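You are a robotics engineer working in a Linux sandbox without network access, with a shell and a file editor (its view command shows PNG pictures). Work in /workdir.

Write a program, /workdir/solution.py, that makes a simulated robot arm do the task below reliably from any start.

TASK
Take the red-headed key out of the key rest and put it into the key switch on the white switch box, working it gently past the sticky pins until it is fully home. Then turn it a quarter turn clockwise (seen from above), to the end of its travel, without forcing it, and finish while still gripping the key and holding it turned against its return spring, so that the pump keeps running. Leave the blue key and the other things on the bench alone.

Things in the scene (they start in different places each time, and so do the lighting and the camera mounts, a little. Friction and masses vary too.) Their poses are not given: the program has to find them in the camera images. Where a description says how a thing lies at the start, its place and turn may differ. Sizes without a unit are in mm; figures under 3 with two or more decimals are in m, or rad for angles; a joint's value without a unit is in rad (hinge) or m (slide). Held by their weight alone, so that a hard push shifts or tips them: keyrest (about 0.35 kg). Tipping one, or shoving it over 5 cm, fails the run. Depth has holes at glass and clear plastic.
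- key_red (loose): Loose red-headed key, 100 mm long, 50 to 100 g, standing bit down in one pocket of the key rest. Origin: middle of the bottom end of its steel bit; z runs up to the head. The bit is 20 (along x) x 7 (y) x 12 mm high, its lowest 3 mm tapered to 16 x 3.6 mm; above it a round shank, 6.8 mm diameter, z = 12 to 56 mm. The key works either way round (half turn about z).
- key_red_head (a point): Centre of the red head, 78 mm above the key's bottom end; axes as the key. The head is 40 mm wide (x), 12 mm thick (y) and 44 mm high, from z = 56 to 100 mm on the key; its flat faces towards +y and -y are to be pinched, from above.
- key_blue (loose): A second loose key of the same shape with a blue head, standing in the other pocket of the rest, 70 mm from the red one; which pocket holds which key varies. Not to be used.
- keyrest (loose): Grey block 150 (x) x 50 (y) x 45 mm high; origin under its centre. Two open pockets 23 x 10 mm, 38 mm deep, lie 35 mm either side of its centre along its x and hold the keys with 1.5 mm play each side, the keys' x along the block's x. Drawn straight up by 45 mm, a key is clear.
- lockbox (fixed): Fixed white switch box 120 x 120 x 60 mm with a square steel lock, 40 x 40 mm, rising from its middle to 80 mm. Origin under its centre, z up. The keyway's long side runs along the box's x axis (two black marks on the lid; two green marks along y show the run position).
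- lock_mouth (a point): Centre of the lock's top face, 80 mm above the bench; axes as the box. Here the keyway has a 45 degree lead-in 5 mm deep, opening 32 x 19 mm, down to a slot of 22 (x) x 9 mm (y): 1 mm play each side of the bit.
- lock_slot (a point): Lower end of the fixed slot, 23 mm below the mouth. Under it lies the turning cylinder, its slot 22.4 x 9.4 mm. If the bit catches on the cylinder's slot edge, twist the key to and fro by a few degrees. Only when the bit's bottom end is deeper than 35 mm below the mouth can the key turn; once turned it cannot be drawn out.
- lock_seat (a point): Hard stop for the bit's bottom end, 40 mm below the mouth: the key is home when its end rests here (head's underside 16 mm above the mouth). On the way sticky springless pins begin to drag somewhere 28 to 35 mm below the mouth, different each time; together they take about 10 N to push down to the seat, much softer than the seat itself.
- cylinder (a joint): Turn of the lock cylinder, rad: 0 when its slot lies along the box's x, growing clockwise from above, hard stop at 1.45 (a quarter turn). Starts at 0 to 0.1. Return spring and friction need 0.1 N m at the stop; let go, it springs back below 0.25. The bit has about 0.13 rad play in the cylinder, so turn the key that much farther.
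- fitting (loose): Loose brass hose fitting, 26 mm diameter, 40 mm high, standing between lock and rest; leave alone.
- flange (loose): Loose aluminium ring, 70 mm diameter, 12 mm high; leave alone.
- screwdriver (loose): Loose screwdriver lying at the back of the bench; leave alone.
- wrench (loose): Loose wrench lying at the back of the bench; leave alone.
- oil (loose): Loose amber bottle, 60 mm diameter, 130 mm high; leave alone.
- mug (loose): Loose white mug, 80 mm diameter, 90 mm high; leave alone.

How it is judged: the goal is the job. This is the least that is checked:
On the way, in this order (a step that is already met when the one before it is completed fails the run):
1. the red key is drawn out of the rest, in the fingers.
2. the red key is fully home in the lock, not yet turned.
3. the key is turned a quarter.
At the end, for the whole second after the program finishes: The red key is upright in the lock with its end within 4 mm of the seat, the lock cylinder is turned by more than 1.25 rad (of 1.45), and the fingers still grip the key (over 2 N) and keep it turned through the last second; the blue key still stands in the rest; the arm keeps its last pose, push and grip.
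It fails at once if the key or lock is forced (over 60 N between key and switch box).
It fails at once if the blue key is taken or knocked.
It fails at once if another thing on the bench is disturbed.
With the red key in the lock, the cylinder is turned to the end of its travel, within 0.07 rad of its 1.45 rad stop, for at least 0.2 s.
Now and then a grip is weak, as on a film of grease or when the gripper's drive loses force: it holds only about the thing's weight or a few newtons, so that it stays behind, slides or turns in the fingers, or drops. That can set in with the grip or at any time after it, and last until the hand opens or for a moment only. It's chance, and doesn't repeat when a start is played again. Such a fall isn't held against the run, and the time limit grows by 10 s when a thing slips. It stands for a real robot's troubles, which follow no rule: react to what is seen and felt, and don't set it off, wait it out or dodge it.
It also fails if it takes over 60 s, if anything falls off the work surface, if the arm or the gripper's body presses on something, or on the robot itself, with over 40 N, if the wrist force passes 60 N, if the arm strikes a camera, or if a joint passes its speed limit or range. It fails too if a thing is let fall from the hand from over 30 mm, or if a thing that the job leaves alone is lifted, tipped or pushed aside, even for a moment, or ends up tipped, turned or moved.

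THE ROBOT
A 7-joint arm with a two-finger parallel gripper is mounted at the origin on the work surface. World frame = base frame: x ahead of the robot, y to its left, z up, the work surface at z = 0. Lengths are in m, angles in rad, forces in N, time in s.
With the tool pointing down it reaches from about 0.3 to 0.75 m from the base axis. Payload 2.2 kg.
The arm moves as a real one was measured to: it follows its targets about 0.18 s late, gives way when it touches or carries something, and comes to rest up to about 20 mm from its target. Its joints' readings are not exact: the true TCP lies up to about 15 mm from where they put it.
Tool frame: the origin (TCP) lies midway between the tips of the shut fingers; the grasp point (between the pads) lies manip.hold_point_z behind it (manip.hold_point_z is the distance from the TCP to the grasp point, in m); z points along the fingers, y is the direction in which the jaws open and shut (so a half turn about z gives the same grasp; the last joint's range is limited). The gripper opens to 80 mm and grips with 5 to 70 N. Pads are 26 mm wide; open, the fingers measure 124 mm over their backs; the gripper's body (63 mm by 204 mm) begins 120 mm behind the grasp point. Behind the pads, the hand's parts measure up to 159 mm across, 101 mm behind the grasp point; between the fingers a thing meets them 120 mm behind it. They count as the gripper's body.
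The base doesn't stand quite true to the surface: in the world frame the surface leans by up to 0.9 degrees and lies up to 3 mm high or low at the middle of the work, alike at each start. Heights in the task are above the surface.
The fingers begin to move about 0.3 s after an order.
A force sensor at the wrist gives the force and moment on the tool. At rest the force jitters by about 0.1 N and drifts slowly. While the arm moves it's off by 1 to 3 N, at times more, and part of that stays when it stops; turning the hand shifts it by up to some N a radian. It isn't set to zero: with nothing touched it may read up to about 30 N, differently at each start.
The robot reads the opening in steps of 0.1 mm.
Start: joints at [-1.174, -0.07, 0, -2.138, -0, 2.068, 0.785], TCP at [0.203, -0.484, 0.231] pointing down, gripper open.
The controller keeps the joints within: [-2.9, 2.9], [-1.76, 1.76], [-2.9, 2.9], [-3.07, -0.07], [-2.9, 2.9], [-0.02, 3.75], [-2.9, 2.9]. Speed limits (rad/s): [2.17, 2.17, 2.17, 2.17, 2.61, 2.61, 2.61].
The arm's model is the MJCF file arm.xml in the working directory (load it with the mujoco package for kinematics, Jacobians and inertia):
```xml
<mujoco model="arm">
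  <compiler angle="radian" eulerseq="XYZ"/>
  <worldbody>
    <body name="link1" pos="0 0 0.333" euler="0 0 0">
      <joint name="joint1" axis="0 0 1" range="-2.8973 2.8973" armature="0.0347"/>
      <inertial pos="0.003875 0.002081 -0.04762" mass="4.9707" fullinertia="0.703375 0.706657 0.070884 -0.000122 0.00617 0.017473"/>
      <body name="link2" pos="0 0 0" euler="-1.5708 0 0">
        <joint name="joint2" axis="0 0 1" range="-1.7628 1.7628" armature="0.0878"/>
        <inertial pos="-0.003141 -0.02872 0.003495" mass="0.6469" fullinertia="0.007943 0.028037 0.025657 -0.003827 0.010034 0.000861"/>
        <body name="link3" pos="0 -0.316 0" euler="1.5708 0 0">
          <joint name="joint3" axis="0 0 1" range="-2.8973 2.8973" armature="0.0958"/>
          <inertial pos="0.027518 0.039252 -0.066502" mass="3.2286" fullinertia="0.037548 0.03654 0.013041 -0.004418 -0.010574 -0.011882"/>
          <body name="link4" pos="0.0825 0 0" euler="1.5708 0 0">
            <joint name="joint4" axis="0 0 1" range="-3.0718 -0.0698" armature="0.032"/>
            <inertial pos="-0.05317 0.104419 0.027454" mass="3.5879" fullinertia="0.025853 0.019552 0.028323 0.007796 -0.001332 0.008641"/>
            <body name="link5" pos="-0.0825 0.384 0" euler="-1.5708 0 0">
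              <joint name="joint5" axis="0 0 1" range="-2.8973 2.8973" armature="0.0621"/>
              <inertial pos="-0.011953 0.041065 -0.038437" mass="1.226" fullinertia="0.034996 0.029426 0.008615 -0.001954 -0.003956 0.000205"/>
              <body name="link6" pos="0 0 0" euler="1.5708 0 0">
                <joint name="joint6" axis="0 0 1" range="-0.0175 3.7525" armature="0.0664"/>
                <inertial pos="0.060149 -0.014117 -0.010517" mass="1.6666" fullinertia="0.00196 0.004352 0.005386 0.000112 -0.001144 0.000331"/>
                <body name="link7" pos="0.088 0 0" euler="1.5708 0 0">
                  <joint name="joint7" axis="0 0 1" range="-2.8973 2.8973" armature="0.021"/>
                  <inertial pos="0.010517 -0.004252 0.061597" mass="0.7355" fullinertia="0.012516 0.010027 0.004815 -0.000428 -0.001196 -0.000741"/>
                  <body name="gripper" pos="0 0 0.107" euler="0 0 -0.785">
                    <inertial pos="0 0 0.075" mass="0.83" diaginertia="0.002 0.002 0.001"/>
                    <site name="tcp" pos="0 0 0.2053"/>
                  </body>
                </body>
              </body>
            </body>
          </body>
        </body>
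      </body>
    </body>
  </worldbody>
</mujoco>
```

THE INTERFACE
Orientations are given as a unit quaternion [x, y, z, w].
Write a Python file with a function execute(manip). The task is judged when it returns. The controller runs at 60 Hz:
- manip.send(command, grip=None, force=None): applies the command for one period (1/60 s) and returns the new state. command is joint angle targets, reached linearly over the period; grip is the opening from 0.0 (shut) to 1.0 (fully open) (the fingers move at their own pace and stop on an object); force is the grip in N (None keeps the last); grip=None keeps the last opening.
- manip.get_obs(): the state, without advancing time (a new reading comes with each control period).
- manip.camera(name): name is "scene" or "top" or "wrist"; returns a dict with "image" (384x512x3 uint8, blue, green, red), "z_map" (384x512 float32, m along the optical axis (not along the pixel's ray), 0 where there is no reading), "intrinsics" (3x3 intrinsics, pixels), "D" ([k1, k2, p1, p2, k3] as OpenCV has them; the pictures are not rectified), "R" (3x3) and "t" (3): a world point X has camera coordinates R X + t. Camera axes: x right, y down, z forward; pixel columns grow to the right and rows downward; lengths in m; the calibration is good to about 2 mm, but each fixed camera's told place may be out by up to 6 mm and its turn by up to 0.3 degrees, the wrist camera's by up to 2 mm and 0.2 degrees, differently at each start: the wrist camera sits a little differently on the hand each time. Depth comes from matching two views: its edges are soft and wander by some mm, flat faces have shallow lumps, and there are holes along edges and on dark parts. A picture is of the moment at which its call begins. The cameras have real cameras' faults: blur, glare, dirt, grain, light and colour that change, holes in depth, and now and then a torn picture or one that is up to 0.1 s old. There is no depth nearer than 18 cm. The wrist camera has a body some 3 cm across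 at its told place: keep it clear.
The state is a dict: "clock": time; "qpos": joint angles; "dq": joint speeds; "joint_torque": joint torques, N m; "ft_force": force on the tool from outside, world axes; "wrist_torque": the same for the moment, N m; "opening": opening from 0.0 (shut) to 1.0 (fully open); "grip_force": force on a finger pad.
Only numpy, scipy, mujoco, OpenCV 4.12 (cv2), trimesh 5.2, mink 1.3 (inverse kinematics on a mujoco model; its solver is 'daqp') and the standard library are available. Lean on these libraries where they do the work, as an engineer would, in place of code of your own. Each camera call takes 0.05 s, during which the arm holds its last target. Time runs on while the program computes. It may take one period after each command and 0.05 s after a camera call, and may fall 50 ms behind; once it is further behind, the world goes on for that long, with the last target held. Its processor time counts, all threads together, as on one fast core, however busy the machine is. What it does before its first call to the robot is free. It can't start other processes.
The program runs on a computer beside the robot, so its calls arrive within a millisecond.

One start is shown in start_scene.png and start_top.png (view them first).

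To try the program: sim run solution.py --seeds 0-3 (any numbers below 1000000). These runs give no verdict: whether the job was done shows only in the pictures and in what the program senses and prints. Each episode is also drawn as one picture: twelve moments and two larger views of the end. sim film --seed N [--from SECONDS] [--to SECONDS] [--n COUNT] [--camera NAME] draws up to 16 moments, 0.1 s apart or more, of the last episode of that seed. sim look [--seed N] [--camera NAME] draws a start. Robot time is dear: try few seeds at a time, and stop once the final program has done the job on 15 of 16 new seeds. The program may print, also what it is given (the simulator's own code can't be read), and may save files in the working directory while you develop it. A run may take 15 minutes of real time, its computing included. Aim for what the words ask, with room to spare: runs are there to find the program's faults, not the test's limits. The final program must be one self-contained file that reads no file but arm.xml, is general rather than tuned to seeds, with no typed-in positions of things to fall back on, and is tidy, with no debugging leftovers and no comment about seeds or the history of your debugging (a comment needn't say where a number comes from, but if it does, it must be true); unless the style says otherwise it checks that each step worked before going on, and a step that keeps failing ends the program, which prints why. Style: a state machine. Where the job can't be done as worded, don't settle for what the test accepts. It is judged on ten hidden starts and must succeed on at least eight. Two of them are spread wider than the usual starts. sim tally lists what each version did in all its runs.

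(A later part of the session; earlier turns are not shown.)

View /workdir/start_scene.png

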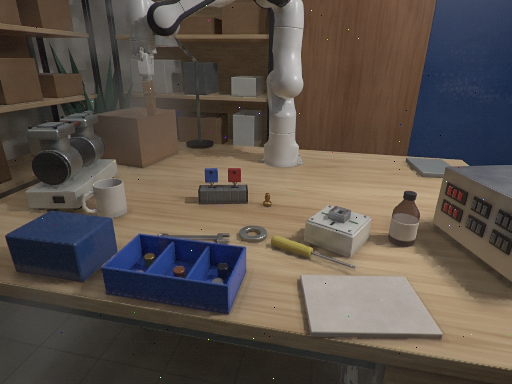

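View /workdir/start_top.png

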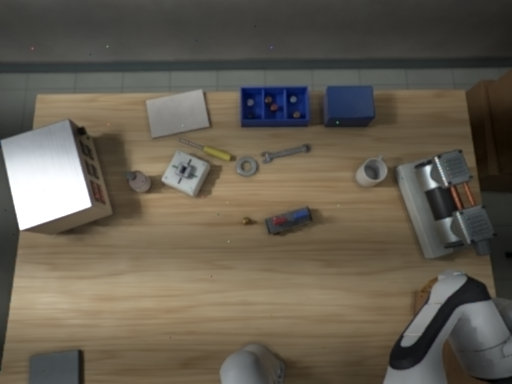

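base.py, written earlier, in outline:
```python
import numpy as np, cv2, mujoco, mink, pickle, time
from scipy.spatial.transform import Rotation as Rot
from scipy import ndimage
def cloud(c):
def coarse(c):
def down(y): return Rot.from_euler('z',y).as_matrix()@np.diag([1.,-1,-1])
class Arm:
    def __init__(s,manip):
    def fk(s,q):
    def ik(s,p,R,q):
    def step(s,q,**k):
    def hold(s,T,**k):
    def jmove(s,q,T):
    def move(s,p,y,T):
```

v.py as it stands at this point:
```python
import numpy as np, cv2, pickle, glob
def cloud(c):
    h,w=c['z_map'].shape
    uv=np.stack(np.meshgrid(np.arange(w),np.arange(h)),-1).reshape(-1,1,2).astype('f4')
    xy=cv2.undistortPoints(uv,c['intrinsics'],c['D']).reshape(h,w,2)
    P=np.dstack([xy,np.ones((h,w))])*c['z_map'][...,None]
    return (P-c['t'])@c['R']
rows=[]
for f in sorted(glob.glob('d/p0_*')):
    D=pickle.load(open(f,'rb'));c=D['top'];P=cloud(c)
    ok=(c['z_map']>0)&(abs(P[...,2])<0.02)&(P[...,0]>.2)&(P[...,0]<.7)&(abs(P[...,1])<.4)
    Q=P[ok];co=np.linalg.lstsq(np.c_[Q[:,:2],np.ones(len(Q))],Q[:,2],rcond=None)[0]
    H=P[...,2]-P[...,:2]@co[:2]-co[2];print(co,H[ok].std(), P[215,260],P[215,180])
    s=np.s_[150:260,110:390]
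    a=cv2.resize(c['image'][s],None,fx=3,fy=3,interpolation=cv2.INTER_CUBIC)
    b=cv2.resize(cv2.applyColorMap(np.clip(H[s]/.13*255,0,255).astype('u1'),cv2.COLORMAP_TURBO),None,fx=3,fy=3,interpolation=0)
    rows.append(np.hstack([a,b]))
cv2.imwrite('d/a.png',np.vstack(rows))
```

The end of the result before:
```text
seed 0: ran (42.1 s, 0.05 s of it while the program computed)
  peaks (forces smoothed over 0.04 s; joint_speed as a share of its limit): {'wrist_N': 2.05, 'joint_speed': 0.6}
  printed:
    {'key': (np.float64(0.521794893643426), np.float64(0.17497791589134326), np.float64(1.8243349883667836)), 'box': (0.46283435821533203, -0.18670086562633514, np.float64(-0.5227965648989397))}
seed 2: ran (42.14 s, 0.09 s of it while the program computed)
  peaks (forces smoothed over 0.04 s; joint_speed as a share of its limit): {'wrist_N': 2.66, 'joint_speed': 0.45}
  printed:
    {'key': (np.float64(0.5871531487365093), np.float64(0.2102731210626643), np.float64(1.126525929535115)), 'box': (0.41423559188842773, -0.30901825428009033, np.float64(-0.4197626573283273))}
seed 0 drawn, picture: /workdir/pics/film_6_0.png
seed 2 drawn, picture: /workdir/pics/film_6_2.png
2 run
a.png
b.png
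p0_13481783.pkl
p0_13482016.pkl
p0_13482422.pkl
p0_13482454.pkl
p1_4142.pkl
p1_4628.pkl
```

```bash
cd /workdir; cat > v.py <<'E'
from base import *
import glob
for k,f in enumerate(sorted(glob.glob('d/p1_*'))):
    c,pics,log=pickle.load(open(f,'rb'));ims=[]
    for n,w,o,s in pics:
        ims.append(w['image'])
    cv2.imwrite('d/a%d.png'%k,np.vstack([np.hstack(ims[i:i+3]) for i in (0,3,6)]))
    ims=[]
    for n,w,o,s in pics:
        ims.append(cv2.applyColorMap(np.clip((cloud(w)[...,2]+.02)/.14*255*(w['z_map']>0),0,255).astype('u1'),cv2.COLORMAP_TURBO))
    cv2.imwrite('d/b%d.png'%k,np.vstack([np.hstack(ims[i:i+3]) for i in (0,3,6)]))
E
python v.py
cat > plot.py <<'E'
import numpy as np,cv2
def plot(t,panels,fn,W=1700,H=200):
    ims=[];cols=[(0,0,220),(0,150,0),(220,0,0),(0,150,200),(200,0,200),(150,150,0),(0,0,0)]
    for name,Y in panels:
        Y=np.array(Y,float).reshape(len(t),-1);im=np.full((H,W,3),255,'u1');lo,hi=np.nanmin(Y),np.nanmax(Y)+1e-9
        X=(t-t[0])/(t[-1]-t[0])*(W-70)+60
        for v in np.linspace(lo,hi,5):
            y=int(H-10-(v-lo)/(hi-lo)*(H-20));cv2.line(im,(60,y),(W,y),(225,)*3);cv2.putText(im,'%.3g'%v,(0,y+4),0,.4,(0,0,0))
        for s in range(int(t[0])+1,int(t[-1])+1):
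            x=int((s-t[0])/(t[-1]-t[0])*(W-70)+60);cv2.line(im,(x,0),(x,H),(235,)*3);cv2.putText(im,str(s),(x,H-1),0,.35,(0,0,0))
        for j in range(Y.shape[1]):
            cv2.polylines(im,[np.c_[X,H-10-(Y[:,j]-lo)/(hi-lo)*(H-20)].astype('i4')],False,cols[j%7],1,cv2.LINE_AA)
        cv2.putText(im,name,(70,15),0,.5,(0,0,0));ims.append(im)
    cv2.imwrite(fn,np.vstack(ims))
E
cat > v2.py <<'E'
from base import *
from plot import plot
class M:
    def get_obs(s):return {'qpos':np.zeros(7)}
a=Arm(M())
c,pics,log=pickle.load(open('d/p1_4628.pkl','rb'))
g=lambda k:np.array([l[k] for l in log])
t=g('clock');P=lambda k:np.array([a.fk(q)[0] for q in g(k)])*1e3
p,r,cm=P('qpos'),P('ref'),P('cmd')
sh=lambda x:np.r_[[x[0]]*11,x[:-11]]
plot(t,[('p-refdelayed',np.clip(p-sh(r),-20,20)),('cmd-ref',cm-r),('q-cmd delayed mrad',np.clip(g('qpos')-sh(g('cmd')),-.04,.04)*1e3),('F',g('ft_force')-g('ft_force')[0]),('M',g('wrist_torque')-g('wrist_torque')[0]),('open',np.c_[g('opening')*80,g('grip_force')])],'d/c.png')
s=(t>3)&(t<15)
plot(t[s],[('xyz'[i],np.c_[p[s,i],r[s,i]]) for i in range(3)]+[('q%d'%(i+1),np.c_[g('qpos')[s,i],g('cmd')[s,i]]*1e3) for i in (0,1,3,5)],'d/e.png',H=170)
E
python v2.py
```

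View /workdir/d/a0.png

View /workdir/d/b0.png

View /workdir/d/c.png

View /workdir/d/e.png

View /workdir/d/a1.png

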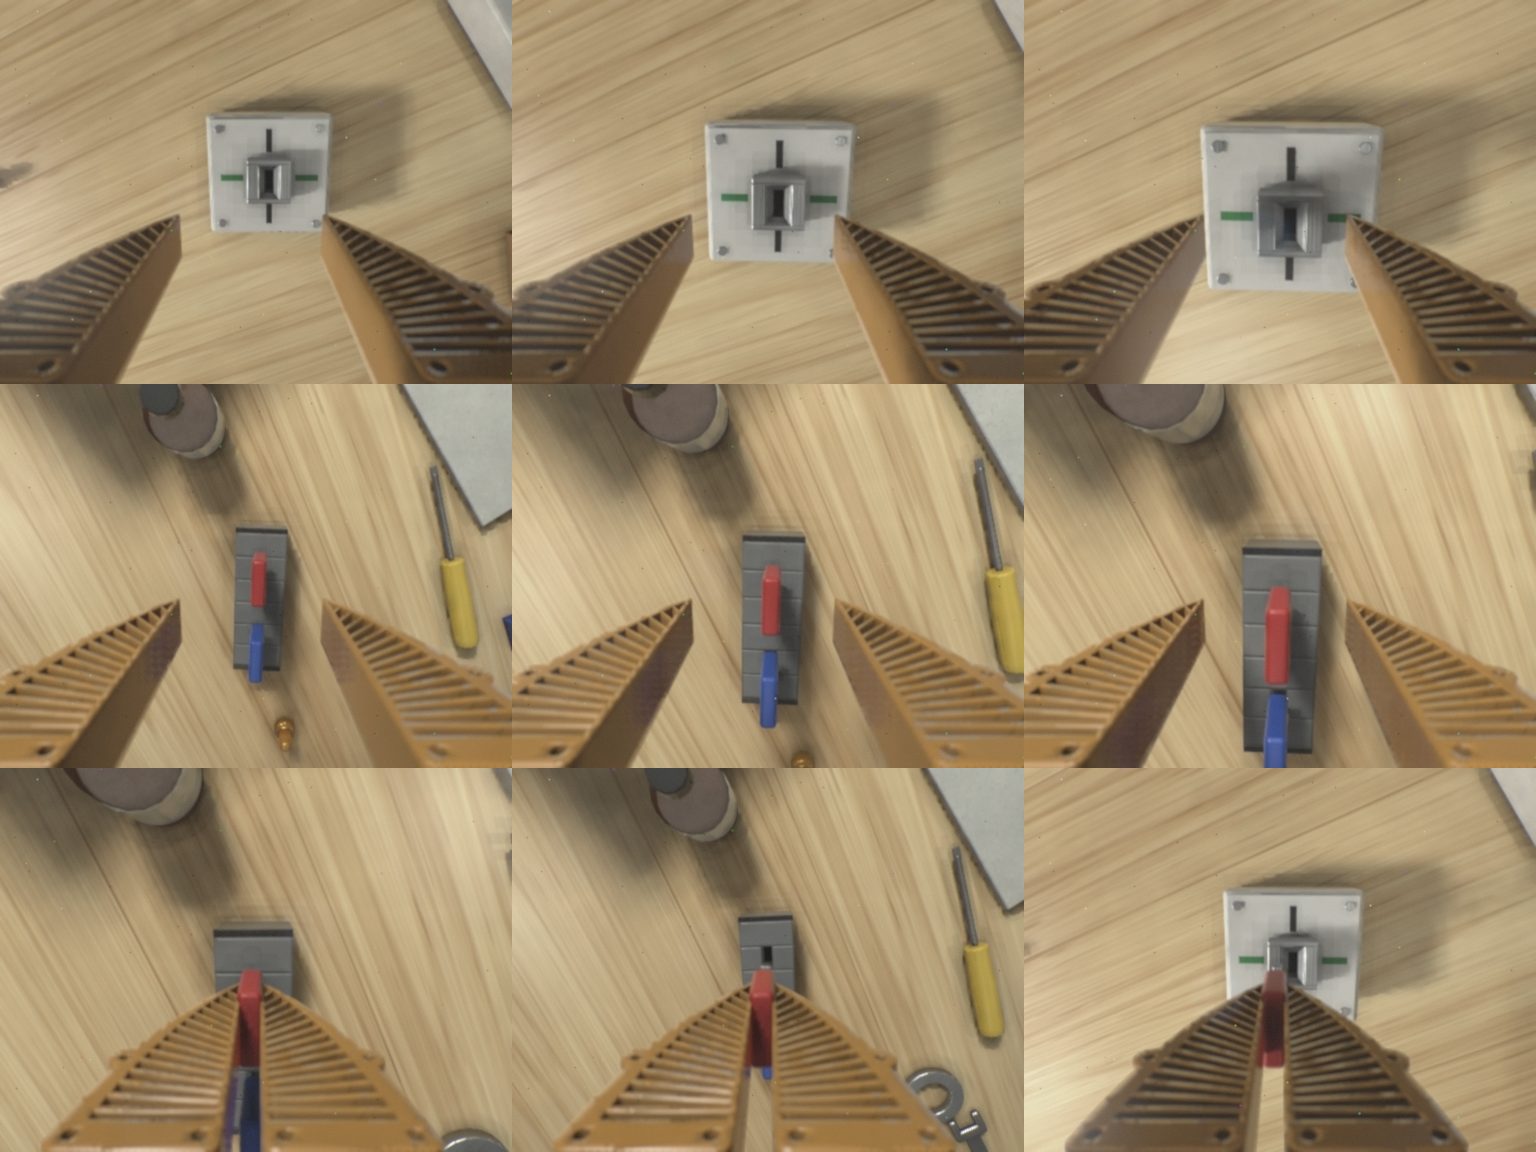

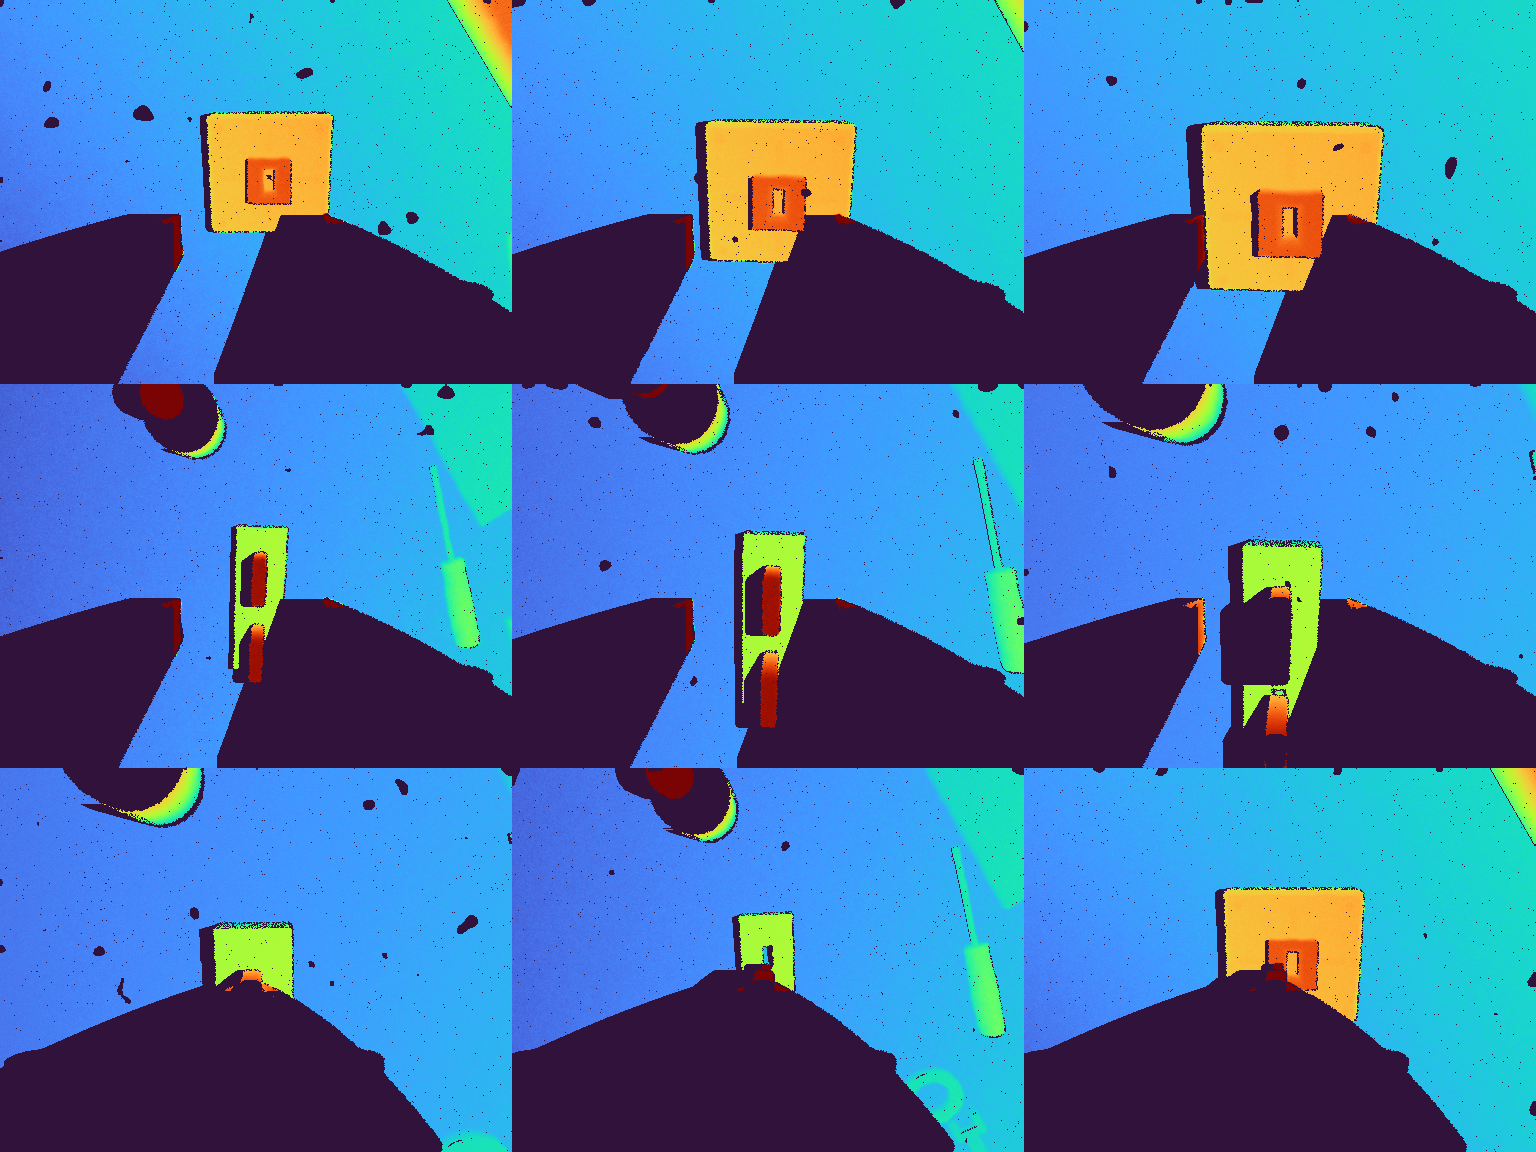

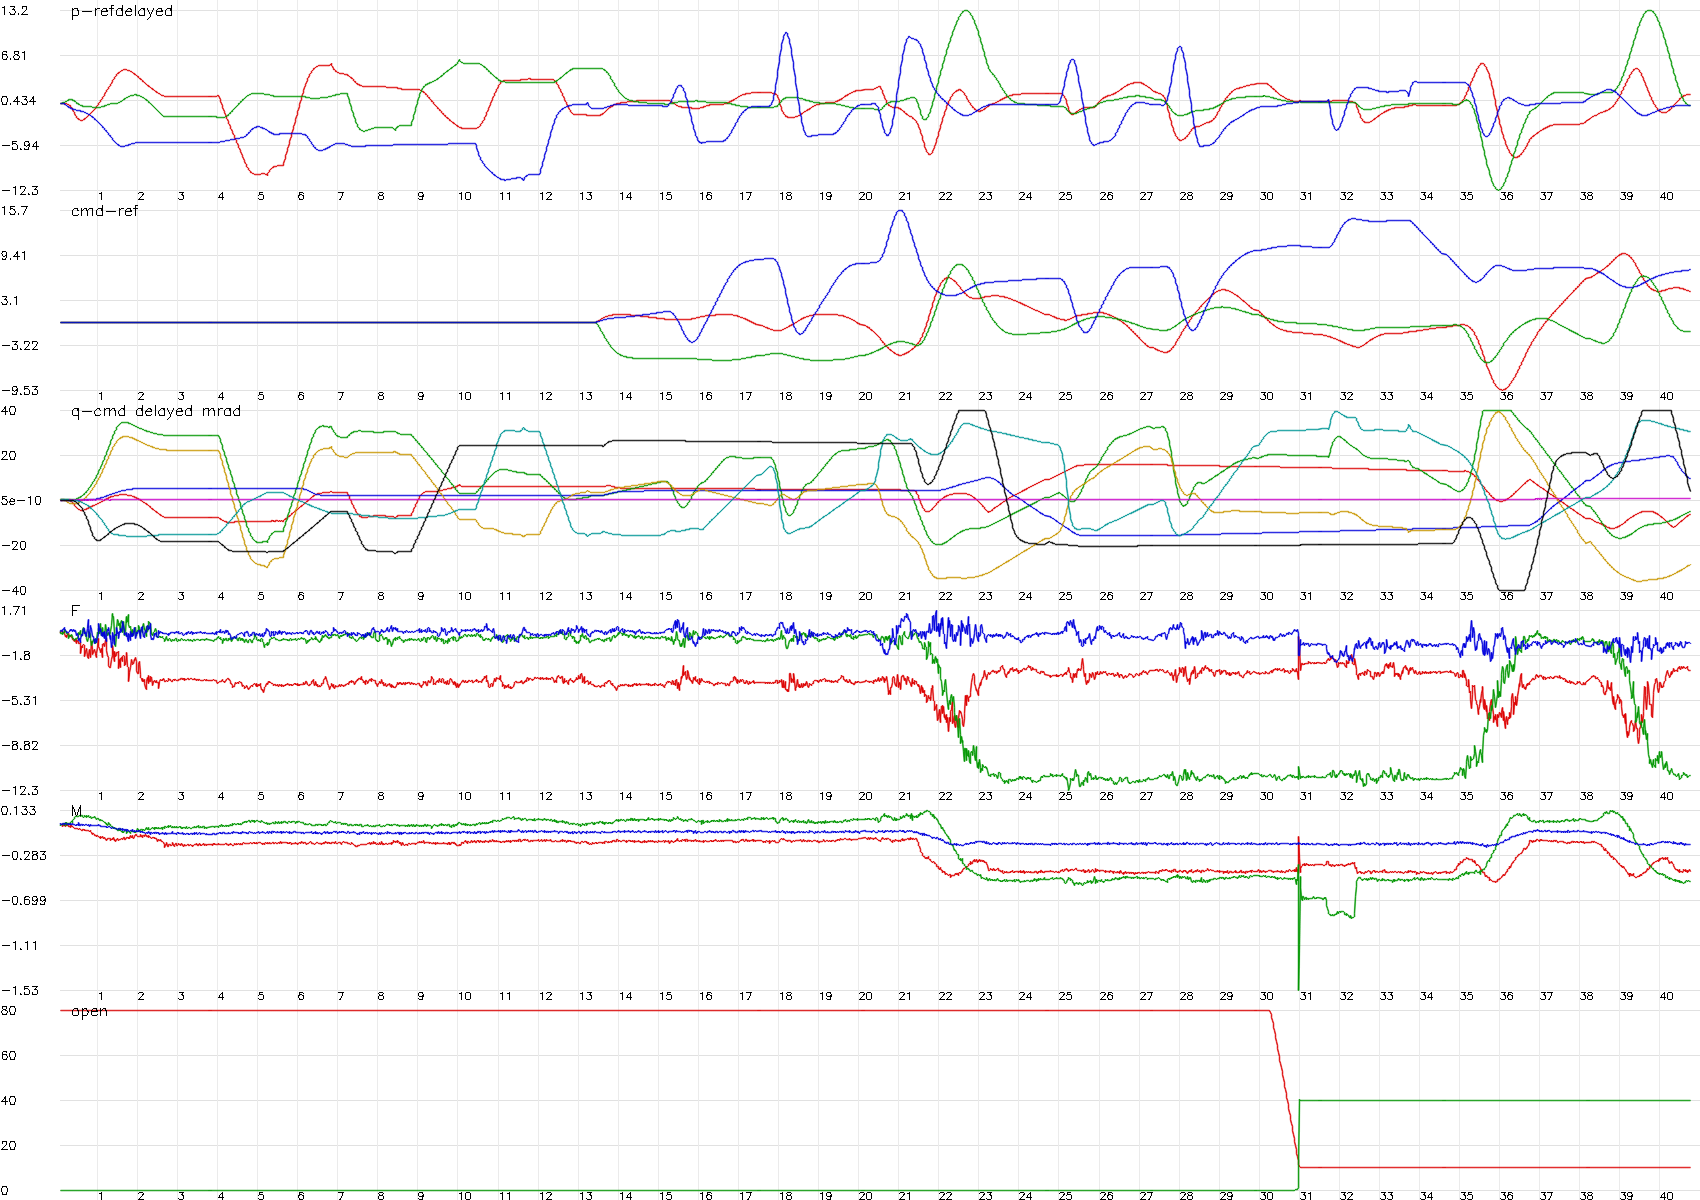

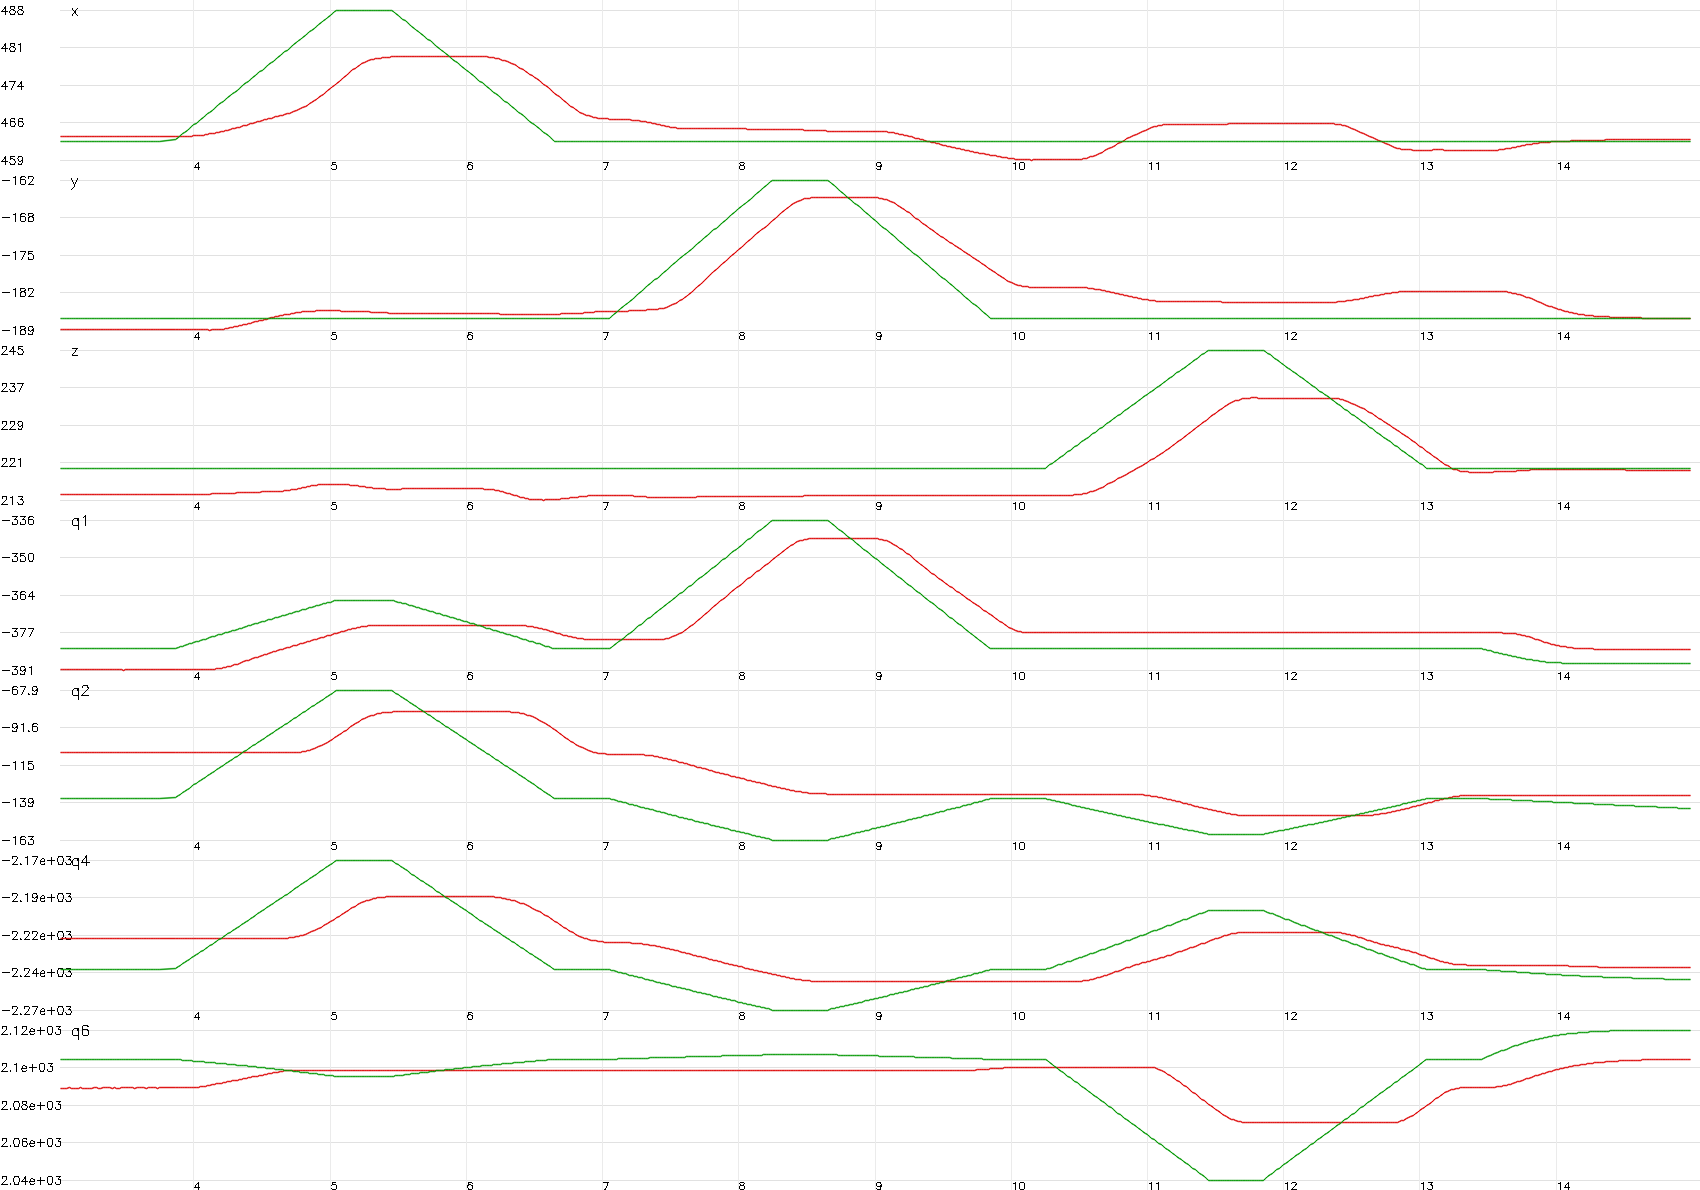

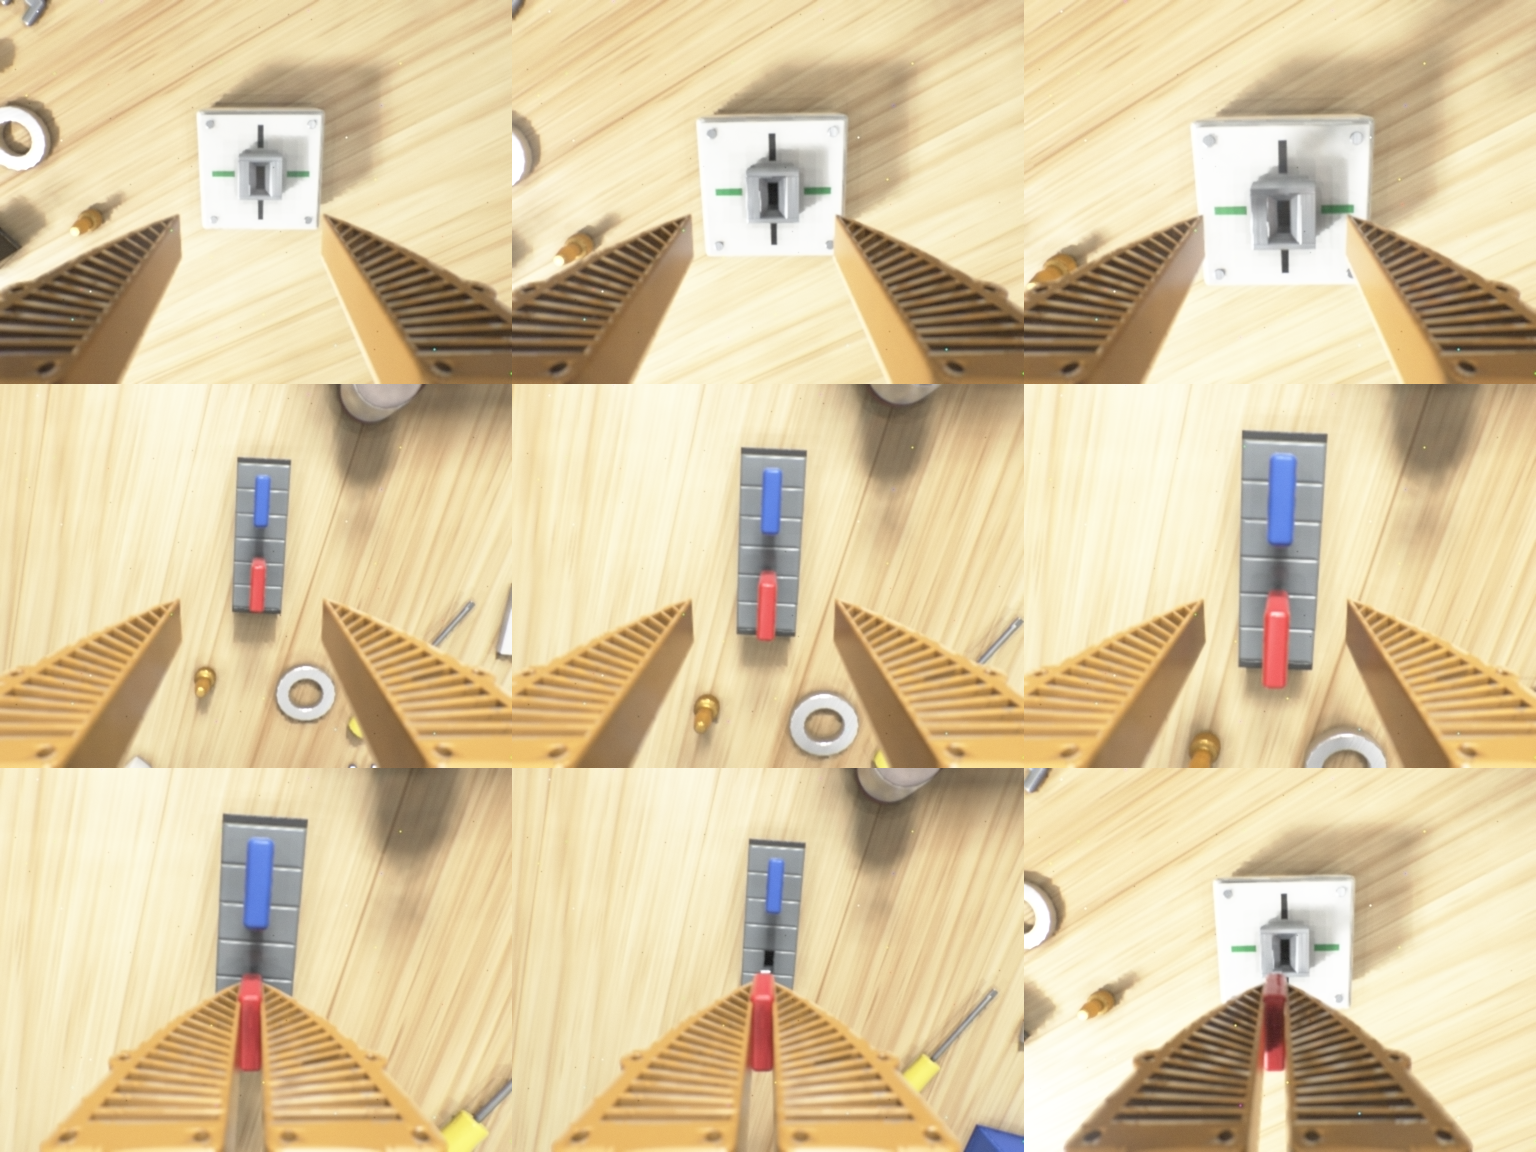

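```bash
cd /workdir; cat > id.py <<'E'
from base import *
from plot import plot
from scipy.optimize import least_squares
from scipy.signal import savgol_filter
np.set_printoptions(precision=3,suppress=True,linewidth=160)
m=mujoco.MjModel.from_xml_path('arm.xml');d=mujoco.MjData(m)
for fn in ('d/p1_4628.pkl','d/p1_4142.pkl'):
    c,pics,log=pickle.load(open(fn,'rb'))
    g=lambda k:np.array([l[k] for l in log])
    t,q,cm,tau,dq=g('clock'),g('qpos'),g('cmd'),g('joint_torque'),g('dq')
    n=np.searchsorted(t,30);print('q noise',q[200:220].std(0)*1e3)
    v=savgol_filter(q,7,2,deriv=1,delta=DT,axis=0);acc=savgol_filter(q,11,3,deriv=2,delta=DT,axis=0)
    G=[];J=[];I=[]
    for i in range(len(t)):
        d.qpos[:]=q[i];d.qvel[:]=dq[i];mujoco.mj_forward(m,d);G.append(d.qfrc_bias.copy());j=np.zeros((6,7));mujoco.mj_jacSite(m,d,j[:3],j[3:],0)
        J.append(j)
    G=np.array(G);J=np.array(J);r=tau-G
    plot(t,[('tau%d'%(i+1),r[:,i]) for i in range(7)],'d/c.png',H=150)
    for lag in (0,1,2,3,4,5):
        e=np.r_[[cm[0]]*lag,cm[:len(cm)-lag]].reshape(-1,7)-q
        def model(x):
            Jx=J.copy();R=None
            Jx[:,:3]+=np.cross(J[:,3:].transpose(0,2,1),[0,0,x[18]]).transpose(0,2,1)
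            Kx=np.repeat(x[14:16],3);Dx=np.repeat(x[16:18],3)
            return x[:7]*e-x[7:14]*dq+np.einsum('nij,ni->nj',Jx,Kx*np.einsum('nij,nj->ni',Jx,e)-Dx*np.einsum('nij,nj->ni',Jx,dq))+x[19:26]
        s=least_squares(lambda x:(model(x)-r)[:n].ravel(),np.r_[[30]*7,[4]*7,400,15,37,2,.1,[0]*7],loss='soft_l1',f_scale=.1)
        print(lag,s.fun.std(),s.x)
E
python id.py
```

View /workdir/d/c.png

```text
q noise [0.002 0.001 0.002 0.002 0.001 0.002 0.002]
Traceback (most recent call last):
  File "/workdir/id.py", line 20, in <module>
    e=np.r_[[cm[0]]*lag,cm[:len(cm)-lag]].reshape(-1,7)-q
      ~~~~~^^^^^^^^^^^^^^^^^^^^^^^^^^^^^^
ValueError: all the input arrays must have same number of dimensions, but the array at index 0 has 1 dimension(s) and the array at index 1 has 2 dimension(s)
```

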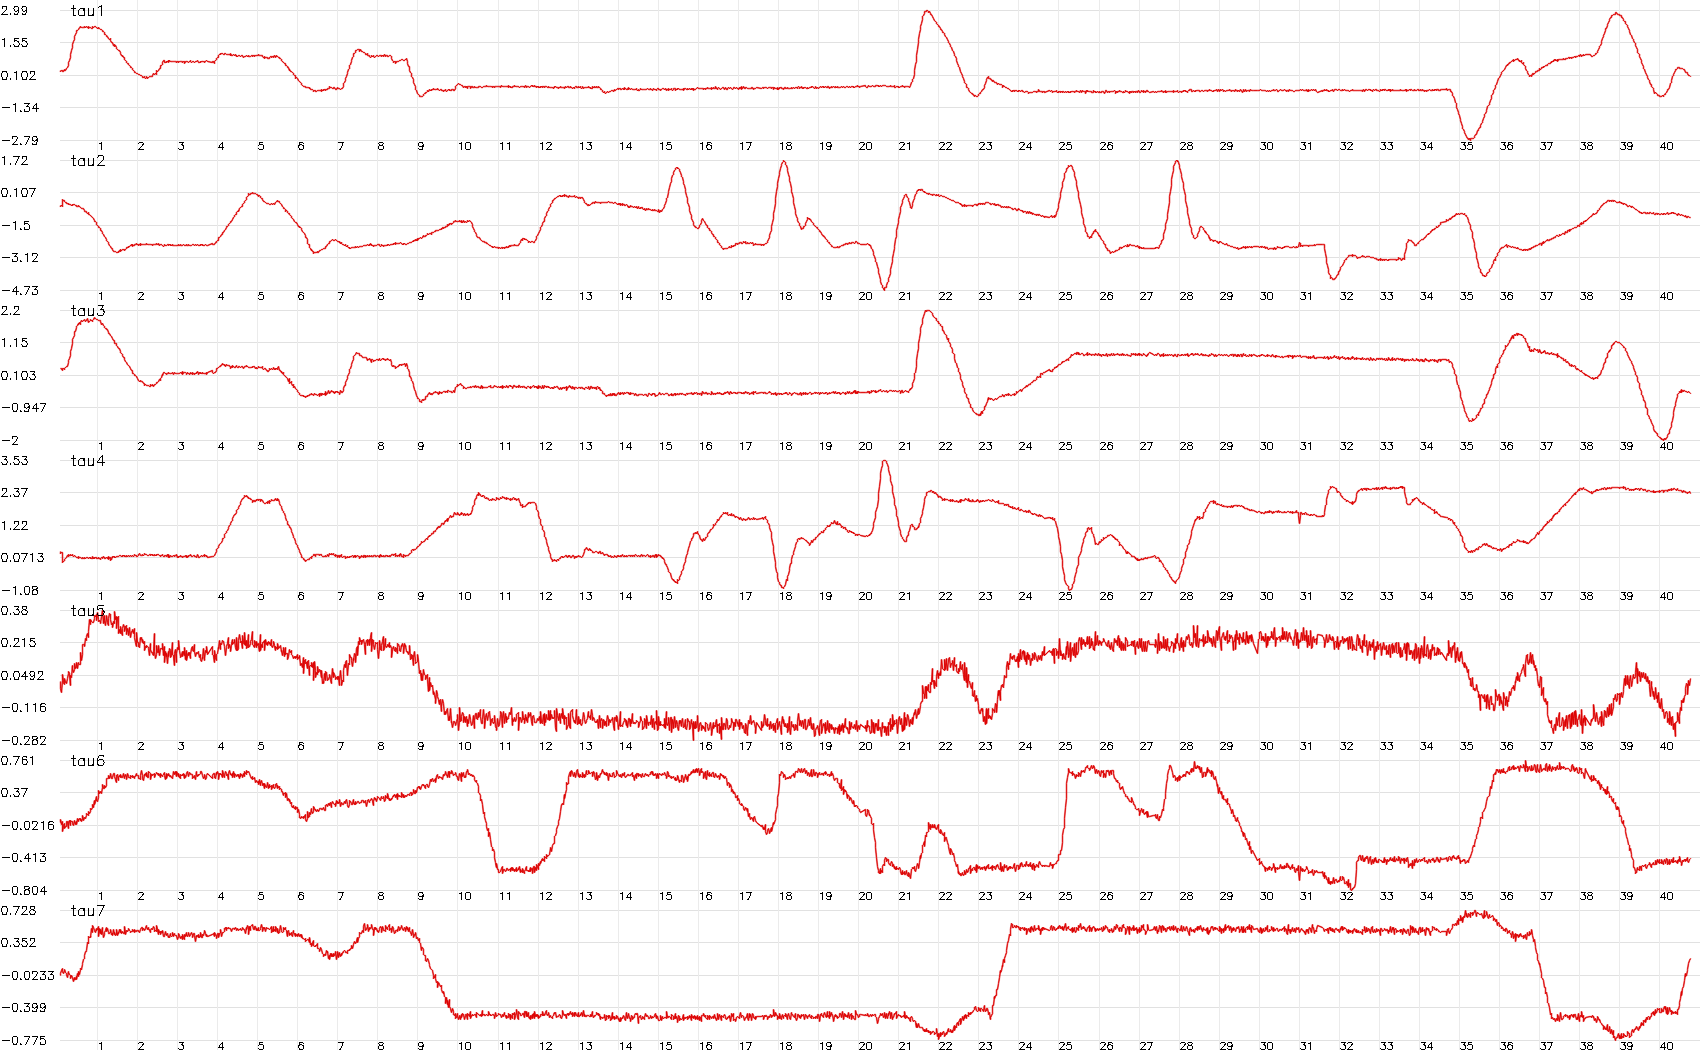

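```bash
cd /workdir; sed -i 's/e=np.r_\[\[cm\[0\]\]\*lag,cm\[:len(cm)-lag\]\].reshape(-1,7)-q/e=cm[np.maximum(np.arange(len(cm))-lag,0)]-q/' id.py; python id.py
```

```text
q noise [0.002 0.001 0.002 0.002 0.001 0.002 0.002]
0 0.15797030846356208 [  43.954   34.992   42.17    25.899 -255.248   24.406   16.006    7.715    4.393   -3.158    4.296    0.559    3.496    2.76   255.099    6.798   35.049
    1.364    0.179    0.2     -0.394    0.188    0.308   -0.011    0.09     0.032]
1 0.12510245335455988 [  43.413   33.537   42.701   26.101 -140.975   24.455   14.444    6.901    4.496   -2.554    4.565   -0.141    3.176    2.206  288.958    8.901   36.338
    1.639    0.19     0.234   -0.28     0.228    0.216   -0.003    0.055    0.024]
2 0.09102853392756285 [ 42.613  32.165  43.493  26.302 -40.285  24.352  12.854   6.04    4.666  -2.09    4.727  -0.688   2.797   1.689 322.209  11.019  36.489   1.851   0.199
   0.267  -0.169   0.267   0.126   0.002   0.02    0.015]
3 0.06301832563943886 [ 41.669  30.614  44.648  26.547  58.566  24.129  11.102   5.177   4.897  -1.874   4.897  -1.041   2.372   1.185 357.098  13.319  35.772   2.024   0.207
   0.299  -0.054   0.307   0.03    0.006  -0.017   0.006]
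4 0.059242478521947306 [ 41.3    28.667  45.935  26.674 157.217  23.823   9.141   4.408   5.025  -1.44    5.115  -1.335   1.922   0.731 394.936  15.837  34.324   2.131   0.212
   0.339   0.062   0.352  -0.074   0.011  -0.055  -0.003]
5 0.0876003060002407 [ 40.968  28.482  46.777  26.529 202.414  23.701   8.089   3.614   5.214  -1.001   4.912  -1.495   1.508   0.484 414.379  17.157  29.97    1.993   0.213
   0.36    0.132   0.375  -0.128   0.015  -0.075  -0.007]
q noise [0.002 0.001 0.002 0.002 0.002 0.002 0.002]
0 0.186227793646684 [  45.526   31.057   41.866   26.084 -446.129   24.106   15.9      8.258    4.616    0.443    5.5      0.518    3.386    2.67   280.454    7.457   38.549
    1.537    0.203    0.281   -0.389    0.25     0.203   -0.058    0.06     0.02 ]
1 0.14622961501918247 [  44.74    29.858   42.508   25.919 -286.609   24.146   14.324    7.316    4.377    0.542    5.238   -0.132    3.109    2.049  308.774    9.471   39.087
    1.783    0.204    0.308   -0.304    0.282    0.126   -0.038    0.031    0.015]
2 0.10516204726102242 [  43.309   28.702   43.658   25.755 -132.353   24.006   12.664    6.247    4.185    0.716    4.906   -0.782    2.768    1.455  335.788   11.561   38.678
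    1.979    0.205    0.328   -0.221    0.311    0.052   -0.018    0.001    0.01 ]
3 0.07276814457559574 [ 41.362  27.662  45.246  25.607  18.738  23.78   10.89    5.146   4.068   1.114   4.536  -1.427   2.39    0.922 363.217  13.75   37.57    2.11    0.207
   0.344  -0.136   0.338  -0.023   0.002  -0.029   0.005]
4 0.0682010038783206 [ 40.023  26.151  46.97   25.435 168.572  23.577   8.981   4.266   3.839   1.829   4.223  -2.347   1.99    0.568 396.631  16.065  35.995   2.131   0.209
   0.367  -0.043   0.37   -0.108   0.024  -0.061  -0.   ]
5 0.09710276429111472 [ 38.404  25.912  48.455  25.349 262.303  23.343   7.793   3.325   3.731   2.547   3.79   -2.692   1.58    0.339 413.562  17.466  31.578   1.989   0.208
   0.373   0.009   0.384  -0.153   0.039  -0.079  -0.004]
```

```bash
cd /workdir; cat > id2.py <<'E'
from base import *
from plot import plot
from scipy.signal import savgol_filter
np.set_printoptions(precision=3,suppress=True,linewidth=160)
m=mujoco.MjModel.from_xml_path('arm.xml');d=mujoco.MjData(m)
Kq=np.array([40,30,50,25,35,25,10.]);Dq=np.array([4,6,5,5,3,2,1.]);Kx=np.repeat([400,15.],3);Dx=np.repeat([37,2.],3)
for fn in ('d/p1_4628.pkl','d/p1_4142.pkl'):
    c,pics,log=pickle.load(open(fn,'rb'))
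    g=lambda k:np.array([l[k] for l in log])
    t,q,cm,tau,dq=g('clock'),g('qpos'),g('cmd'),g('joint_torque'),g('dq')
    v=savgol_filter(q,7,2,deriv=1,delta=DT,axis=0);acc=savgol_filter(q,11,3,deriv=2,delta=DT,axis=0)
    cl=np.array([np.interp(t-3.6*DT,t,cm[:,j]) for j in range(7)]).T
    T=[];Jz=[];res=[]
    for i in range(len(t)):
        d.qpos[:]=q[i];d.qvel[:]=0;mujoco.mj_forward(m,d);G=d.qfrc_bias.copy();d.qvel[:]=v[i];mujoco.mj_forward(m,d)
        J=np.zeros((6,7));mujoco.mj_jacBody(m,d,J[:3],J[3:],8);Ma=np.zeros(7);mujoco.mj_mulM(m,d,Ma,acc[i])
        u=(np.diag(Kq)+J.T*Kx@J)@(cl[i]-q[i])-(np.diag(Dq)+J.T*Dx@J)@v[i]
        res.append(tau[i]-G-u);T.append(u-Ma-(d.qfrc_bias-G));Jz.append(J[2].copy())
    T=np.array(T);Jz=np.array(Jz);res=np.array(res);print('res',res.mean(0),res.std(0))
    for j in range(7):
        s=(abs(v[:,j])>.008)&(t<30)
        if s.sum()<10: print(j,'stuck',T[:,j].min(),T[:,j].max());continue
        A=np.c_[np.sign(v[s,j]),v[s,j],np.ones(s.sum())];x=np.linalg.lstsq(A,T[s,j],rcond=None)[0];print(j,s.sum(),x,(A@x-T[s,j]).std(),Jz[s,j].mean())
    print(np.abs(dq-v).std(0))
E
python id2.py
```

```text
res [ 0.309  0.11   0.343 -0.096  0.008 -0.054  0.005] [0.17  0.119 0.064 0.057 0.029 0.037 0.044]
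0 470 [ 0.763  1.355 -0.14 ] 0.11533015184997537 0.0
1 747 [ 1.151  0.252 -1.462] 0.1586297806034038 -0.5139362487707102
2 62 [ 0.693  2.59  -0.206] 0.009761913452763891 -0.00011205897353881002
3 782 [0.952 1.366 1.169] 0.08606989553904515 0.44986197648397785
4 stuck -0.23304665770229097 0.3152557788890182
5 548 [0.577 0.209 0.065] 0.014913844492862252 0.08741262467096941
6 422 [ 0.502  0.168 -0.01 ] 0.04284101711031728 3.649066109261417e-21
[0.001 0.001 0.001 0.001 0.001 0.002 0.001]
res [ 0.342  0.043  0.359 -0.113  0.013 -0.057  0.004] [0.185 0.145 0.061 0.079 0.027 0.039 0.029]
0 508 [ 0.773  1.295 -0.136] 0.1313086043544974 0.0
1 669 [ 1.191 -0.186 -1.483] 0.23869635720726778 -0.5487161241158085
2 78 [ 0.819 -0.26  -0.142] 0.15152007030867806 -0.00031451197631572354
3 737 [1.003 0.769 1.177] 0.08839666455795829 0.4556179552556655
4 stuck -0.3016181010832416 0.264213582285098
5 611 [0.58  0.168 0.038] 0.013226883315018517 0.08755768902748028
6 345 [ 0.508  0.254 -0.009] 0.027585219073277798 3.582581091691232e-20
[0.002 0.002 0.001 0.001 0.001 0.002 0.002]
```

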